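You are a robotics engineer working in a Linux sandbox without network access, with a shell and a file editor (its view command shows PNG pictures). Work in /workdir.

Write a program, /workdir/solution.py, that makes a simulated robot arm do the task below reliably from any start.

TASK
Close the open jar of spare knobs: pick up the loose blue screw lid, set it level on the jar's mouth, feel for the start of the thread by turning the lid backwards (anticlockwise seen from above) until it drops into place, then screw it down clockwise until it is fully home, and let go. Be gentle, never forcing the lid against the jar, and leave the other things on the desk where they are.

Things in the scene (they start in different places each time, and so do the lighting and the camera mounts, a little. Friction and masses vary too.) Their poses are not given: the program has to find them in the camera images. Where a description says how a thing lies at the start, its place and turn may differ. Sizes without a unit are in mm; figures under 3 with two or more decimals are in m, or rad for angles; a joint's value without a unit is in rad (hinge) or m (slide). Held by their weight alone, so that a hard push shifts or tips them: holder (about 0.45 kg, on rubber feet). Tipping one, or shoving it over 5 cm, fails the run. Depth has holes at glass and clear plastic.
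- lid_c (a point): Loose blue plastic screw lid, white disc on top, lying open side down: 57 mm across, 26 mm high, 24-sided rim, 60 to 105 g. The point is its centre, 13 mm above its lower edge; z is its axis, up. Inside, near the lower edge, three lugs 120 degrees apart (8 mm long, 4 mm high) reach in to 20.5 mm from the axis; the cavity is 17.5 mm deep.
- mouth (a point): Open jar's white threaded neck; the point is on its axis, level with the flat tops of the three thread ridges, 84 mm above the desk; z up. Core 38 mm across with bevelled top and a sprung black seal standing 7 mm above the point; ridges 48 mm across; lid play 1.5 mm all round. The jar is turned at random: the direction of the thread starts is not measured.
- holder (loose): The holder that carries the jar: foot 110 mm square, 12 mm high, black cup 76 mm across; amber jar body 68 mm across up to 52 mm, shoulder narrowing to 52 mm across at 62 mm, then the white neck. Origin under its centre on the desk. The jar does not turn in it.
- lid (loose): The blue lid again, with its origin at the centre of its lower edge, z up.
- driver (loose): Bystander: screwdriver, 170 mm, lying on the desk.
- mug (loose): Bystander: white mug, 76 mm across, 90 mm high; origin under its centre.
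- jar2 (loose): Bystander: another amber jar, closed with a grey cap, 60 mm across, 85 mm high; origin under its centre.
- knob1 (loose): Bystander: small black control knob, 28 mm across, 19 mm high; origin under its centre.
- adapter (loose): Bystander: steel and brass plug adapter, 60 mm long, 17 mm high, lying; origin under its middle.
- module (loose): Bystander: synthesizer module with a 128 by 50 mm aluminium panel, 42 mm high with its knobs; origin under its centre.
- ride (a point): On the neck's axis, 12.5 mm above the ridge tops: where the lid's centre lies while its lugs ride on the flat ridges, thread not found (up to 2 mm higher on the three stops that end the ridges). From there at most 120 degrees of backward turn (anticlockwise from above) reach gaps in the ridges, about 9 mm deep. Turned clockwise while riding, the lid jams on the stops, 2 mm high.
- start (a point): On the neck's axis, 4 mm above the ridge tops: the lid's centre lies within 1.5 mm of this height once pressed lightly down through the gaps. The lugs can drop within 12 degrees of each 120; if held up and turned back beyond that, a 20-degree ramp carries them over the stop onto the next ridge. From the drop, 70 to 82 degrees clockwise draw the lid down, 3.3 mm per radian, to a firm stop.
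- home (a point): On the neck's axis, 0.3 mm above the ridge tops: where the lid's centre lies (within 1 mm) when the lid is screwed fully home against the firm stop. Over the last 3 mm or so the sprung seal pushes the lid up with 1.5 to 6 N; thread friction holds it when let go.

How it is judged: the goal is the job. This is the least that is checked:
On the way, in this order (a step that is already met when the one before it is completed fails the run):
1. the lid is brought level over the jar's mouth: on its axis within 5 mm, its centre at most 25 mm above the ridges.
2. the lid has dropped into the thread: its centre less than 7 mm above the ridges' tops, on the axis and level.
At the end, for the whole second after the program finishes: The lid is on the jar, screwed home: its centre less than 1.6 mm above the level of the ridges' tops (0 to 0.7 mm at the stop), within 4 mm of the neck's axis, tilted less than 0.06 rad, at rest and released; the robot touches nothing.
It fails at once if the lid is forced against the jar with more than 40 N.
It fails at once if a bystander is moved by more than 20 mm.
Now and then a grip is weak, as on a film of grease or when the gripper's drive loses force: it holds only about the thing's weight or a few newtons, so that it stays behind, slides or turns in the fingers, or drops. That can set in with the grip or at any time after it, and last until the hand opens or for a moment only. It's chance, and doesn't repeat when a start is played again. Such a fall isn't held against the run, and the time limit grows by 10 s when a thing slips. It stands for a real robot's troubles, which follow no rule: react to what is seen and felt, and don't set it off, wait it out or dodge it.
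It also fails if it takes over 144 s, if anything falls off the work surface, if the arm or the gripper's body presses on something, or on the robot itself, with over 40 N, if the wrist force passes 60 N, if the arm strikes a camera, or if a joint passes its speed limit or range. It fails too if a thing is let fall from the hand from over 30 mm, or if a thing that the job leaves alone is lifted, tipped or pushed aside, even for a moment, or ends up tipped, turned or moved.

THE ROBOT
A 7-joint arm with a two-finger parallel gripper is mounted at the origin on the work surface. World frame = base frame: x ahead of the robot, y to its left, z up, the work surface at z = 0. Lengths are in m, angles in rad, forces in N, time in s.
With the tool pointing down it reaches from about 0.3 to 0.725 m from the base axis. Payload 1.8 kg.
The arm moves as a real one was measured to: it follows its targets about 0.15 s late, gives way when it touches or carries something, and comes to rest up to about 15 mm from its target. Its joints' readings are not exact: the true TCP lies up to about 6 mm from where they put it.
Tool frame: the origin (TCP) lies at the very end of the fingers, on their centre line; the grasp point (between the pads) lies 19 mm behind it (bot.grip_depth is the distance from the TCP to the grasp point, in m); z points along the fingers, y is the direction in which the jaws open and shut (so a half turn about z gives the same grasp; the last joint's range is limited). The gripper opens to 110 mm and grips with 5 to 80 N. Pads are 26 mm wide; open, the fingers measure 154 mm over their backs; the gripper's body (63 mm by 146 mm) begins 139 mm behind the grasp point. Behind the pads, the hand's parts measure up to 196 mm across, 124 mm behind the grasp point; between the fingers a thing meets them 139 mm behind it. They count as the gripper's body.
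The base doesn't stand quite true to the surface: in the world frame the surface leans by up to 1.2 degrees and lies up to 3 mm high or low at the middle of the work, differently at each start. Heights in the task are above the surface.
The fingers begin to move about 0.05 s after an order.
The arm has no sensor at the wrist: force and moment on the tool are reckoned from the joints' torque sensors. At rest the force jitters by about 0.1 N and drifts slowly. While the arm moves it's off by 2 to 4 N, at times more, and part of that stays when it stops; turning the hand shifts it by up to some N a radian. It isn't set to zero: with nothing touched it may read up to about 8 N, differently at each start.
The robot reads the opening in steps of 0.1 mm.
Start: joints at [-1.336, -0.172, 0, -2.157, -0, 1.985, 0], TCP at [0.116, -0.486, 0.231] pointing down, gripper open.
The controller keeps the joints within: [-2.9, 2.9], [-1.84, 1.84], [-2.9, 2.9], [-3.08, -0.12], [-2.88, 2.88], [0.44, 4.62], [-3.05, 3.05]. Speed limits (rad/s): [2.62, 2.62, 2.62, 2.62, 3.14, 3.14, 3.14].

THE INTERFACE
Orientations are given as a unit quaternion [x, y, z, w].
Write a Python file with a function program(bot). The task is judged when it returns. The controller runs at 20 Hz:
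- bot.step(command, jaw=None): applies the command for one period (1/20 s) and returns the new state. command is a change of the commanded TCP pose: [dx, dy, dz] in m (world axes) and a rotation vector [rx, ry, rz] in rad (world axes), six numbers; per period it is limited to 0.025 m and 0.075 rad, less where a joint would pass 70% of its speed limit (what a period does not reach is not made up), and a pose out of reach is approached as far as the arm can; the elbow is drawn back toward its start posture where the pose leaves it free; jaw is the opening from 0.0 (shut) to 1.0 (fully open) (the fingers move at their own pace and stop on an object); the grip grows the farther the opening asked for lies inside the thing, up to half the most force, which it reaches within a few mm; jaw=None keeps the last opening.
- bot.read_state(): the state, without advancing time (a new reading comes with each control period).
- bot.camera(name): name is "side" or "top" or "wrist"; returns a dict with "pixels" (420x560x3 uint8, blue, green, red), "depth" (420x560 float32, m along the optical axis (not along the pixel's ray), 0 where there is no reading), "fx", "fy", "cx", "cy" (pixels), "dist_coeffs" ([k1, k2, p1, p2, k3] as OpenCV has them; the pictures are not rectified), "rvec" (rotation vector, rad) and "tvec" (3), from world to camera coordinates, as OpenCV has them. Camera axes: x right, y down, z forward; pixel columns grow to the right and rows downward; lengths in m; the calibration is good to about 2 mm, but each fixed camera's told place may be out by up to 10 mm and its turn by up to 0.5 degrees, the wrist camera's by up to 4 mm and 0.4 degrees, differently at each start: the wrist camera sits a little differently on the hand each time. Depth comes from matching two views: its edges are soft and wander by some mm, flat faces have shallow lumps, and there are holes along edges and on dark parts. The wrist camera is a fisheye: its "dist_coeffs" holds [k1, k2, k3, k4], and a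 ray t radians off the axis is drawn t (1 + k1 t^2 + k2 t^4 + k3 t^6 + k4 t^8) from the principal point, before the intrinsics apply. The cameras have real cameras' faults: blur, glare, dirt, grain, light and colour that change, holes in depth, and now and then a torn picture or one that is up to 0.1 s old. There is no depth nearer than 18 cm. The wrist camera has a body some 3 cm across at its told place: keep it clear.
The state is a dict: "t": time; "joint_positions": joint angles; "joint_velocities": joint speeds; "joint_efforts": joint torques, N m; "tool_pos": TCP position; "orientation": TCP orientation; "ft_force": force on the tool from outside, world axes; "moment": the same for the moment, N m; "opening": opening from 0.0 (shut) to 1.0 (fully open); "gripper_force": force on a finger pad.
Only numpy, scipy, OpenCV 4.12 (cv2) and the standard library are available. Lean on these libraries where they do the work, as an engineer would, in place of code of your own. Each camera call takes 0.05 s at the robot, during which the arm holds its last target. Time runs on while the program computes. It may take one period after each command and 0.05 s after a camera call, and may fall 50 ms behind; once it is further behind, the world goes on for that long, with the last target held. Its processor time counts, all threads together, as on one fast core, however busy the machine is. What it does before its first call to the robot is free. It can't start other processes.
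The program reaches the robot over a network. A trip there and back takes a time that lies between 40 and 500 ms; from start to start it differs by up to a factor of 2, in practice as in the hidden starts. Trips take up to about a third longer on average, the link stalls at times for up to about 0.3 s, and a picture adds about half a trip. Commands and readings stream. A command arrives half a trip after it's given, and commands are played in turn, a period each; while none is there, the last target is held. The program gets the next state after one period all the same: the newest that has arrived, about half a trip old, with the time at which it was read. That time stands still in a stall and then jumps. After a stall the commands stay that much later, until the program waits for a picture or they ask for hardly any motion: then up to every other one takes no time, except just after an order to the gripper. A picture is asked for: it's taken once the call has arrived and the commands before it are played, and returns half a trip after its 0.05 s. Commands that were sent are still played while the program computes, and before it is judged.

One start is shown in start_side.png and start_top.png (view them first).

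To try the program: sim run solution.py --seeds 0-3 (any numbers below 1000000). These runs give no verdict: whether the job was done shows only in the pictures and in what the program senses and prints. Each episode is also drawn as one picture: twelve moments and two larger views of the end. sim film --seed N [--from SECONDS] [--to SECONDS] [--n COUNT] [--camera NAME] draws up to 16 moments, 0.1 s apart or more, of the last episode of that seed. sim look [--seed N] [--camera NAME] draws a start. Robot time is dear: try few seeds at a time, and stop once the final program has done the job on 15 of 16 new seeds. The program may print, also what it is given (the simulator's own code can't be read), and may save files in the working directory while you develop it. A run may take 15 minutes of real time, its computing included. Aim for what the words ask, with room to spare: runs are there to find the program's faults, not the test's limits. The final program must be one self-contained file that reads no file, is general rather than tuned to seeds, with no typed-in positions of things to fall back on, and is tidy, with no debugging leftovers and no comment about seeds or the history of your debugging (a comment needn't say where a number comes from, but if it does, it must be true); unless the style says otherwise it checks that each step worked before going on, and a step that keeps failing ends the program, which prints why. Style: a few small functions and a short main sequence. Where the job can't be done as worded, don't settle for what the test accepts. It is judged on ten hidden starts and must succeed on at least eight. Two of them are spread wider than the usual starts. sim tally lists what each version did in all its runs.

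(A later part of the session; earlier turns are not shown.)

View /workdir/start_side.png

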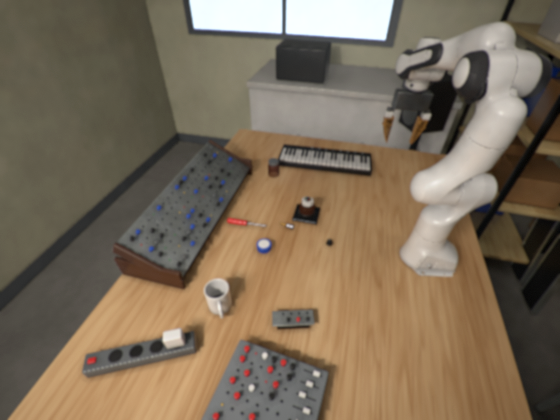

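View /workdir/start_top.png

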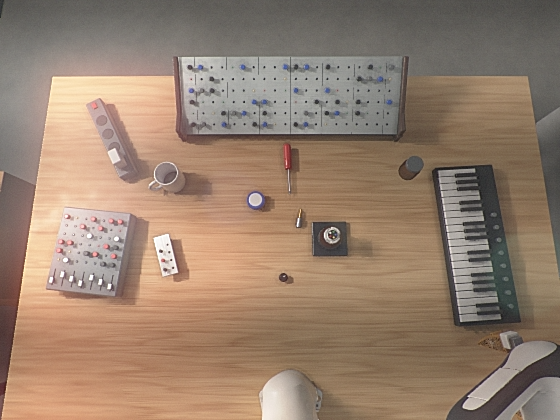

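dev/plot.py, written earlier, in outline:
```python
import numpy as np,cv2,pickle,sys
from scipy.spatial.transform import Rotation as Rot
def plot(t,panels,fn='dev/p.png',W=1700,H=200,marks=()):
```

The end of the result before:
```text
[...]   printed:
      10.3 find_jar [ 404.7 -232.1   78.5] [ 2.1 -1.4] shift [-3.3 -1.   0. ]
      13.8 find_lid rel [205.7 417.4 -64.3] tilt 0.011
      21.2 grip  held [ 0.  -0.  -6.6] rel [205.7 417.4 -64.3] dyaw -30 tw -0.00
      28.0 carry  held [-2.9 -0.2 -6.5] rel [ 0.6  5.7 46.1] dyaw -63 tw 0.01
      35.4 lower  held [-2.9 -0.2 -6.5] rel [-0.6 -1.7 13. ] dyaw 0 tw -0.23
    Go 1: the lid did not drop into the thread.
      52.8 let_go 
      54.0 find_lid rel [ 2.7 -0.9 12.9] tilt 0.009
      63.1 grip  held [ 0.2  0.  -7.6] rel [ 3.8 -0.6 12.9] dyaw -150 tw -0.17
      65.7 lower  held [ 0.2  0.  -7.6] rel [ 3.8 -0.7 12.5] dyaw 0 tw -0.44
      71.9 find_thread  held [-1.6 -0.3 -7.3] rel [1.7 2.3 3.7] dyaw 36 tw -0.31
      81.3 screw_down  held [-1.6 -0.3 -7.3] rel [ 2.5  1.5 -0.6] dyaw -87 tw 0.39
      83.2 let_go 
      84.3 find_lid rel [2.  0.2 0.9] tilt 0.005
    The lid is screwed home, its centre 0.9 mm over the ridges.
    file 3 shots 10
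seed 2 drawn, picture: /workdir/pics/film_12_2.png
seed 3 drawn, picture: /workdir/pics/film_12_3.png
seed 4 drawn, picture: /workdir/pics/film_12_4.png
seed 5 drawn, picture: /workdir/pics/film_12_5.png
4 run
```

```bash
cd /workdir; python3 dev/plot.py dev/r2.pkl 15 80; cp dev/p.png dev/p0.png; python3 dev/plot.py dev/r3.pkl 28 84; python3 - <<'E'
import pickle,numpy as np,cv2
for i in range(4):
    L=pickle.load(open(f'dev/r{i}.pkl','rb'))['log']
    for k in range(1,len(L)):
        if L[k-1]['tag']=='grip' and L[k]['tag']!='grip': print(i,[(round(l['opening']*110,1),round(l['gripper_force'],1)) for l in L[k-30:k:3]])
S=[s['pixels'] for s in pickle.load(open(f'dev/r2.pkl','rb'))['shots']][5:14]
cv2.imwrite('dev/o.png',np.vstack([np.hstack(S[k:k+3]) for k in (0,3,6)]))
E
```

View /workdir/dev/p0.png

View /workdir/dev/p.png

View /workdir/dev/o.png

```text
0 [(83.6, 0.0), (83.6, 0.0), (83.6, 0.0), (83.6, 0.0), (83.6, 0.0), (83.6, 0.0), (83.6, 0.0), (83.6, 0.0), (54.9, 12.2), (54.1, 40.0)]
1 [(83.6, 0.0), (82.0, 0.0), (54.0, 40.0), (54.0, 40.0), (54.8, 10.0), (54.8, 10.0), (54.8, 10.0), (54.8, 10.0), (54.8, 10.0), (54.8, 10.0)]
1 [(83.6, 0.0), (83.6, 0.0), (83.6, 0.0), (83.6, 0.0), (83.6, 0.0), (83.6, 0.0), (83.6, 0.0), (54.9, 10.2), (52.8, 40.0), (52.8, 40.0)]
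2 [(80.6, 0.0), (54.1, 40.0), (53.2, 41.0), (56.2, 1.9), (56.2, 1.8), (56.2, 1.8), (56.2, 1.8), (56.2, 1.8), (56.2, 1.8), (56.2, 1.8)]
2 [(83.6, 0.0), (53.1, 40.0), (53.4, 29.8), (54.7, 12.8), (54.7, 12.8), (54.7, 12.8), (54.7, 12.8), (54.7, 12.8), (54.7, 12.8), (54.7, 12.8)]
2 [(83.6, 0.0), (83.6, 0.0), (83.6, 0.0), (83.6, 0.0), (83.6, 0.0), (83.6, 0.0), (54.9, 11.8), (53.1, 40.0), (53.1, 40.0), (53.1, 40.0)]
3 [(83.6, 0.0), (83.6, 0.0), (83.6, 0.0), (83.6, 0.0), (83.6, 0.0), (83.6, 0.0), (76.7, 0.0), (54.1, 40.0), (54.1, 40.0), (54.1, 40.0)]
3 [(83.6, 0.0), (83.6, 0.0), (83.6, 0.0), (83.6, 0.0), (83.6, 0.0), (83.6, 0.0), (83.6, 0.0), (58.6, 0.0), (54.1, 40.0), (54.1, 40.0)]
```

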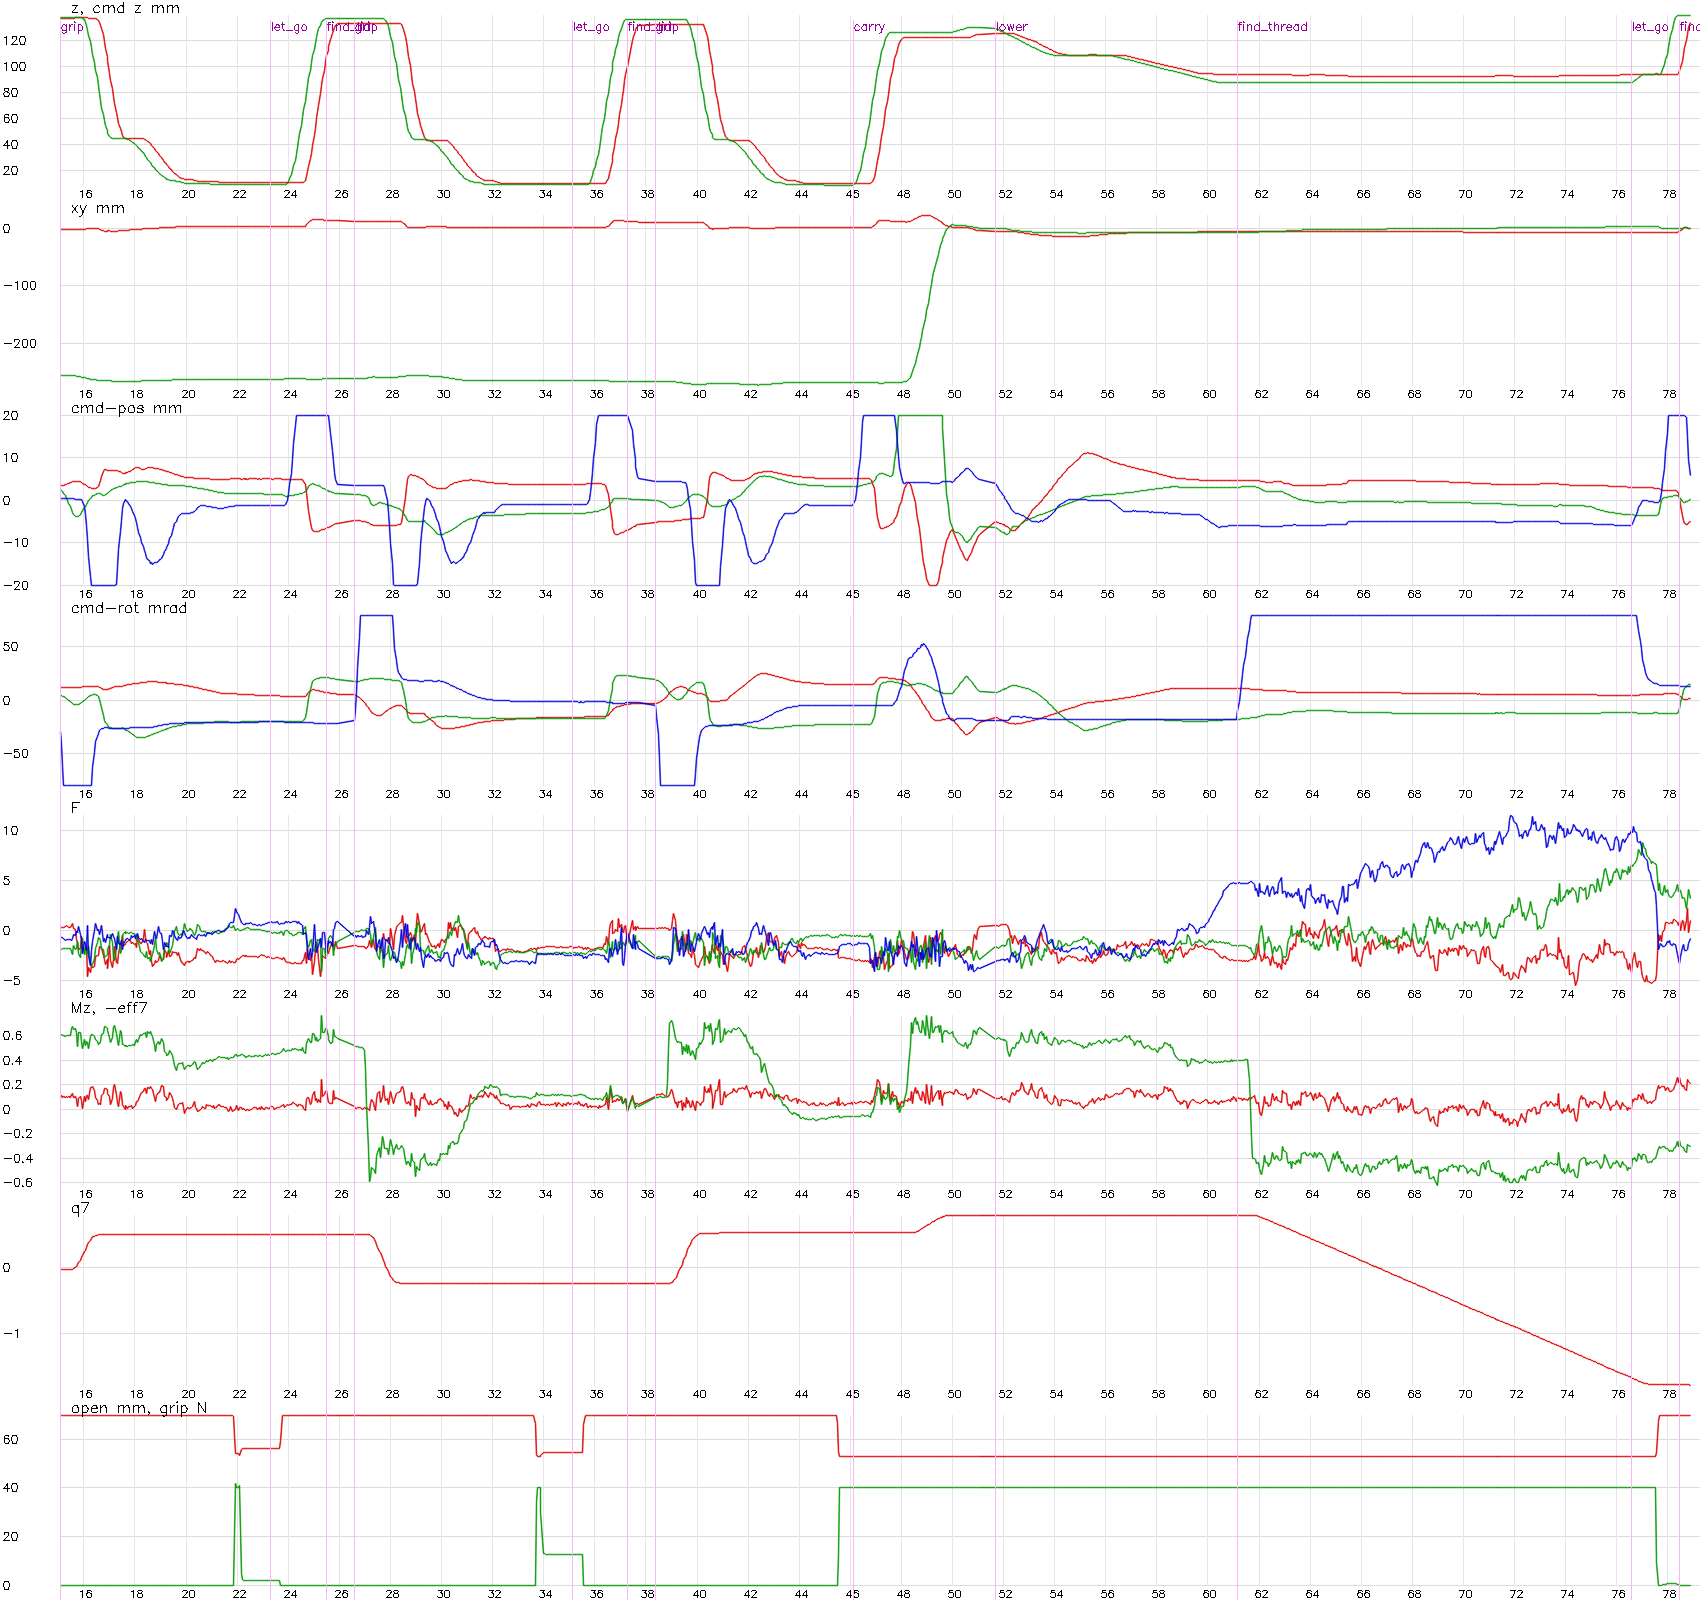

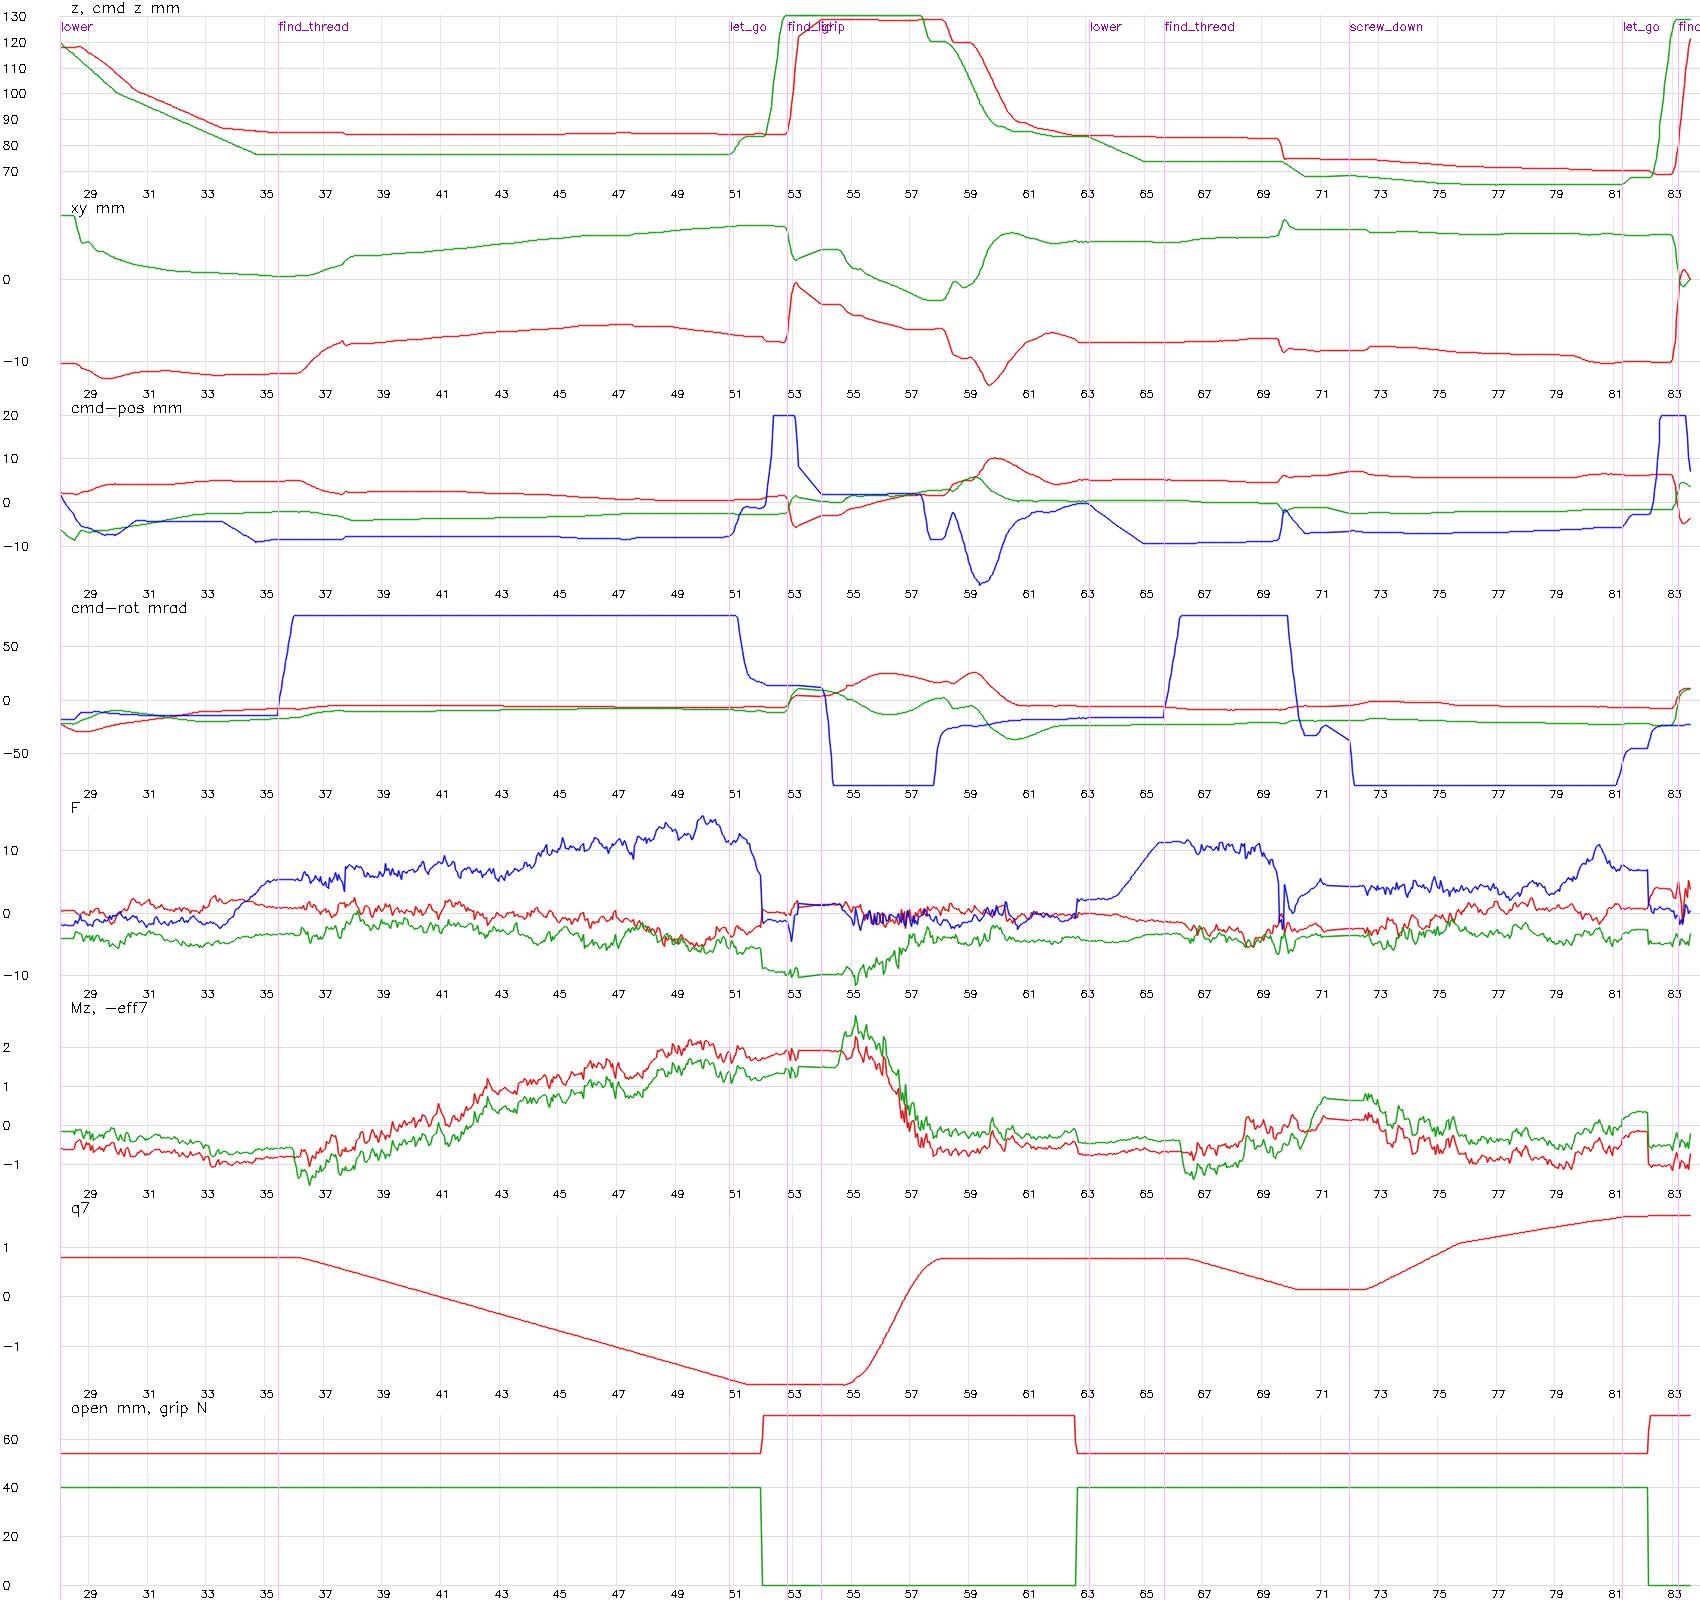

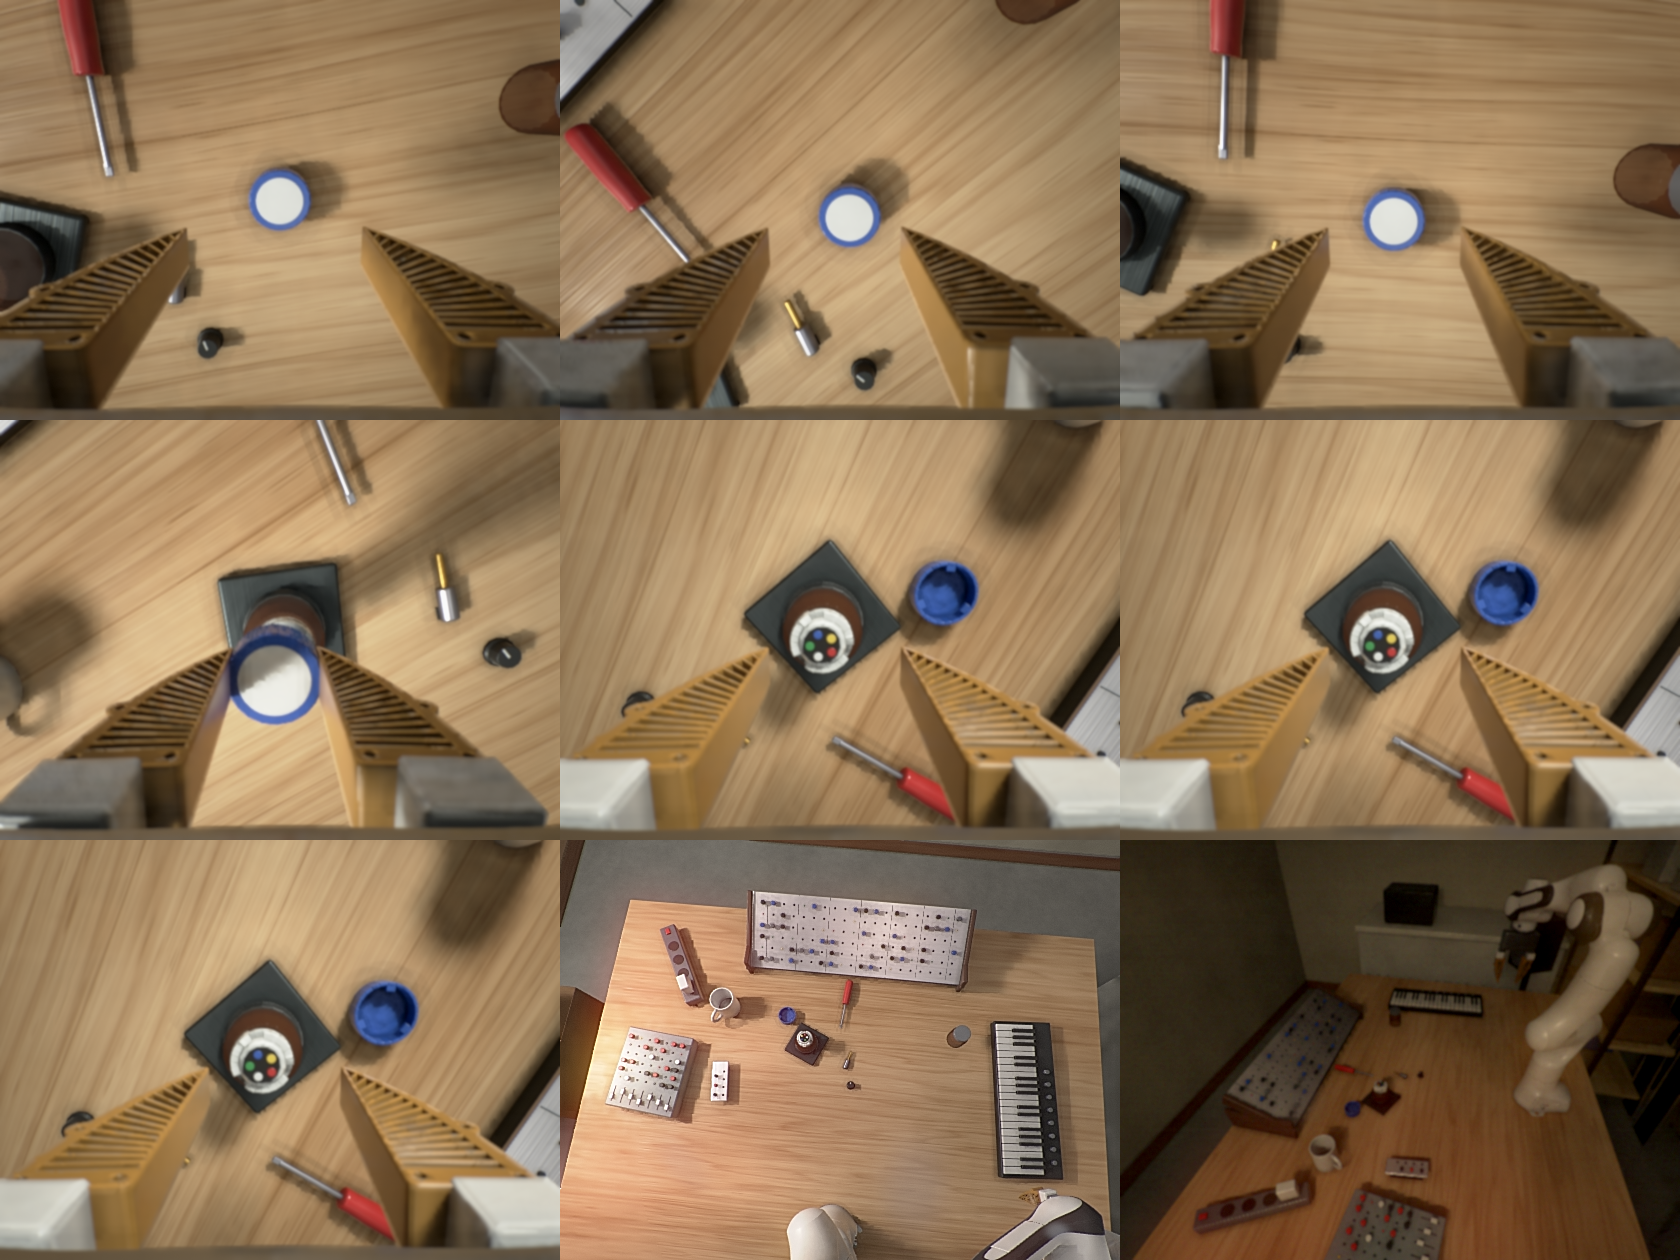

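```bash
cd /workdir; sim film --seed 4 --from 57 --to 79 --n 12 --camera wrist;  sim film --seed 4 --from 77 --to 78.6 --n 12 --camera wrist; python3 - <<'E'
import sys,pickle; sys.path.insert(0,'dev')
from plot import *
d=pickle.load(open(f'dev/r2.pkl','rb')); show(d['log'],51.7,78.4)
E
```

View /workdir/dev/p.png

```text
picture: /workdir/pics/part_0_4.png
picture: /workdir/pics/part_1_4.png
```

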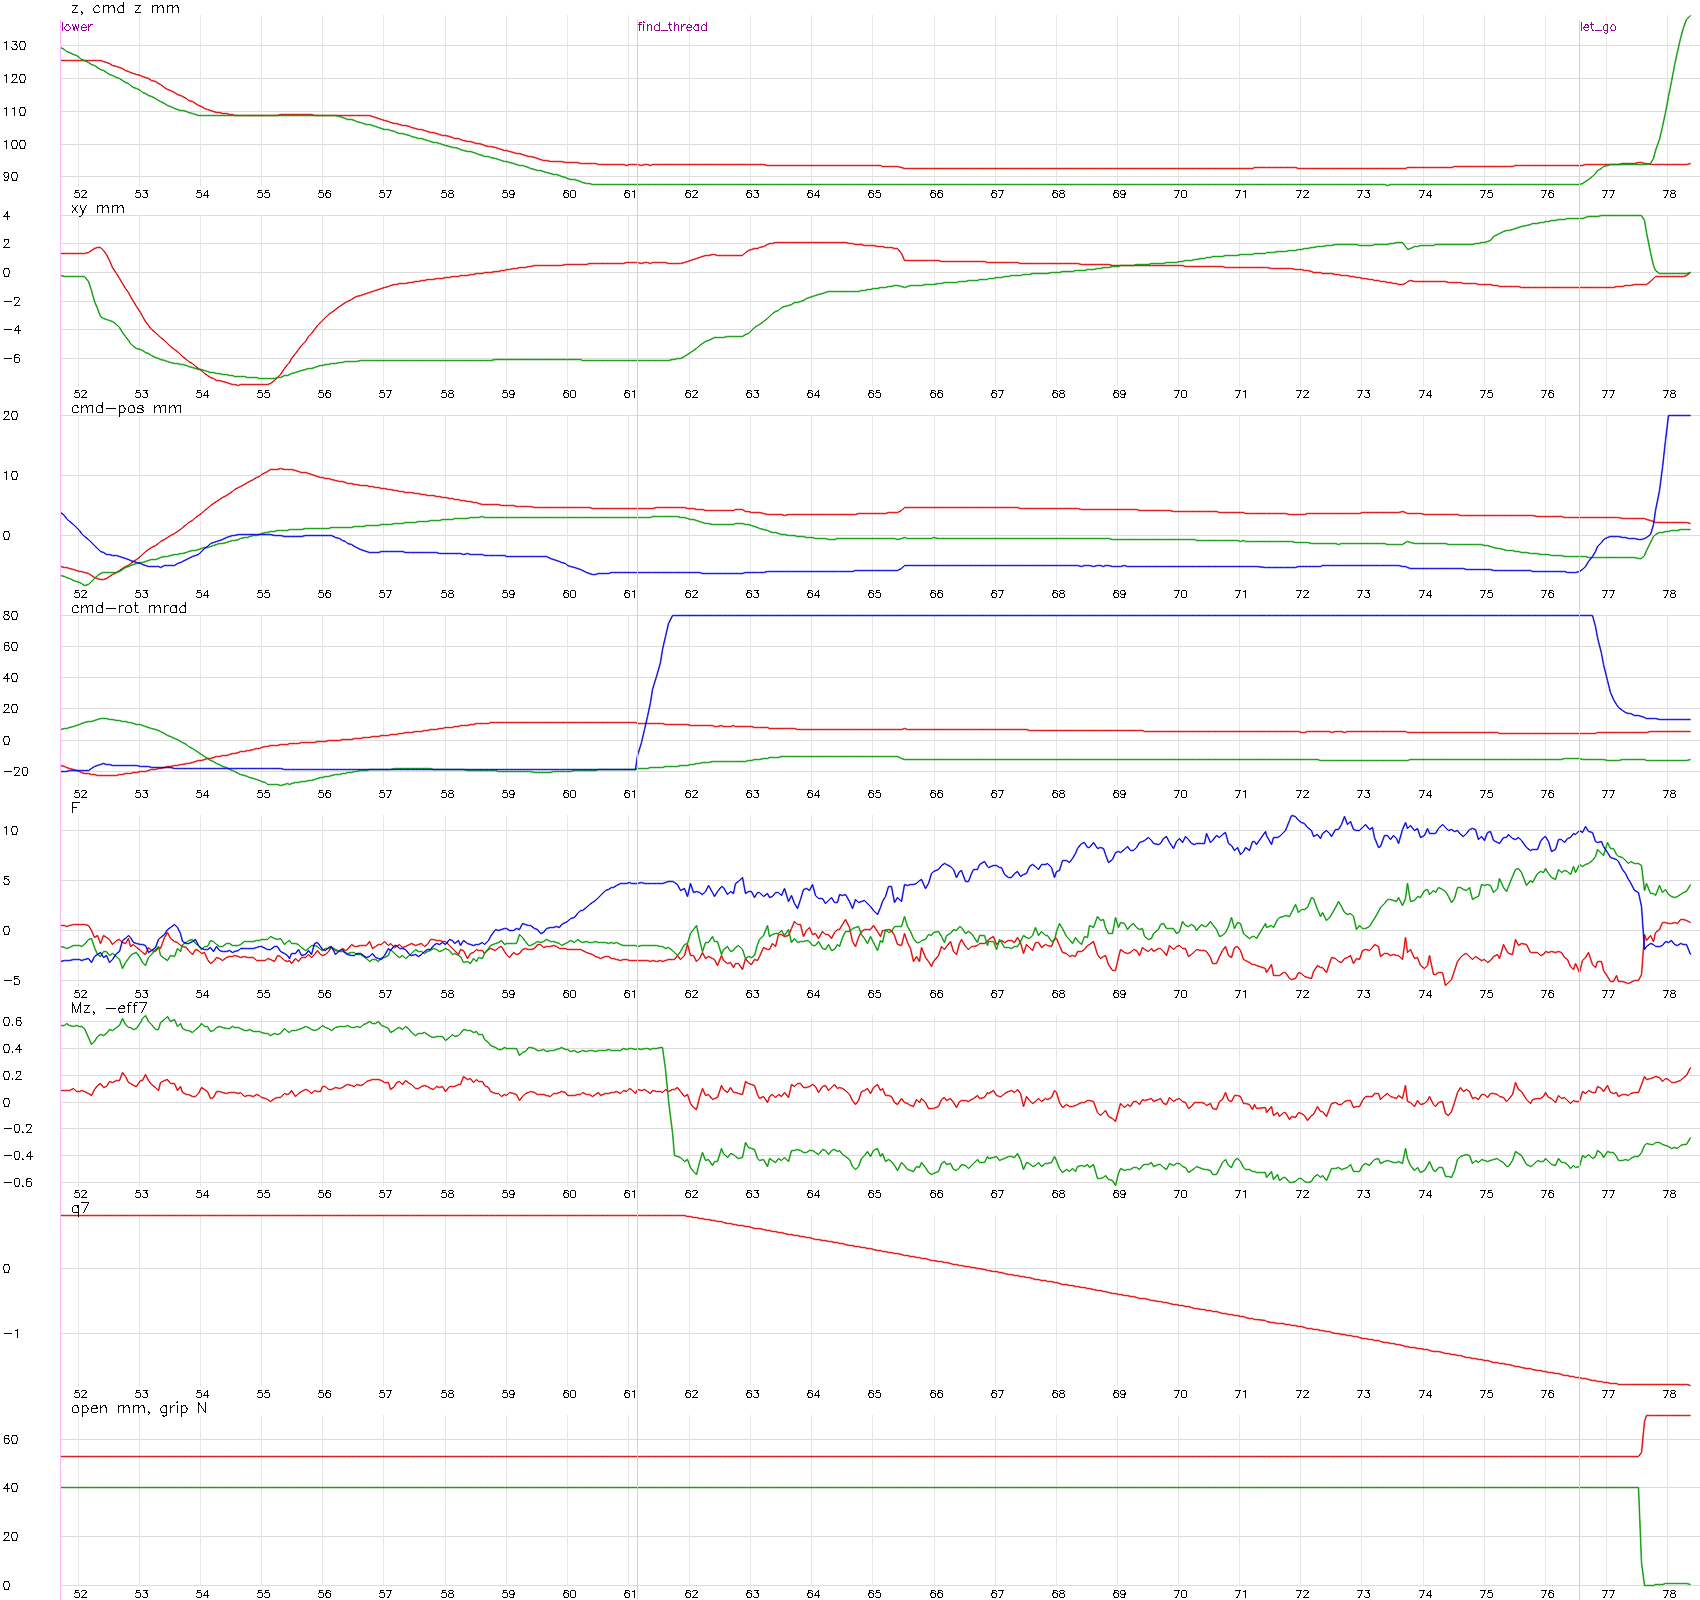

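View /workdir/pics/part_0_4.png

View /workdir/pics/part_1_4.png

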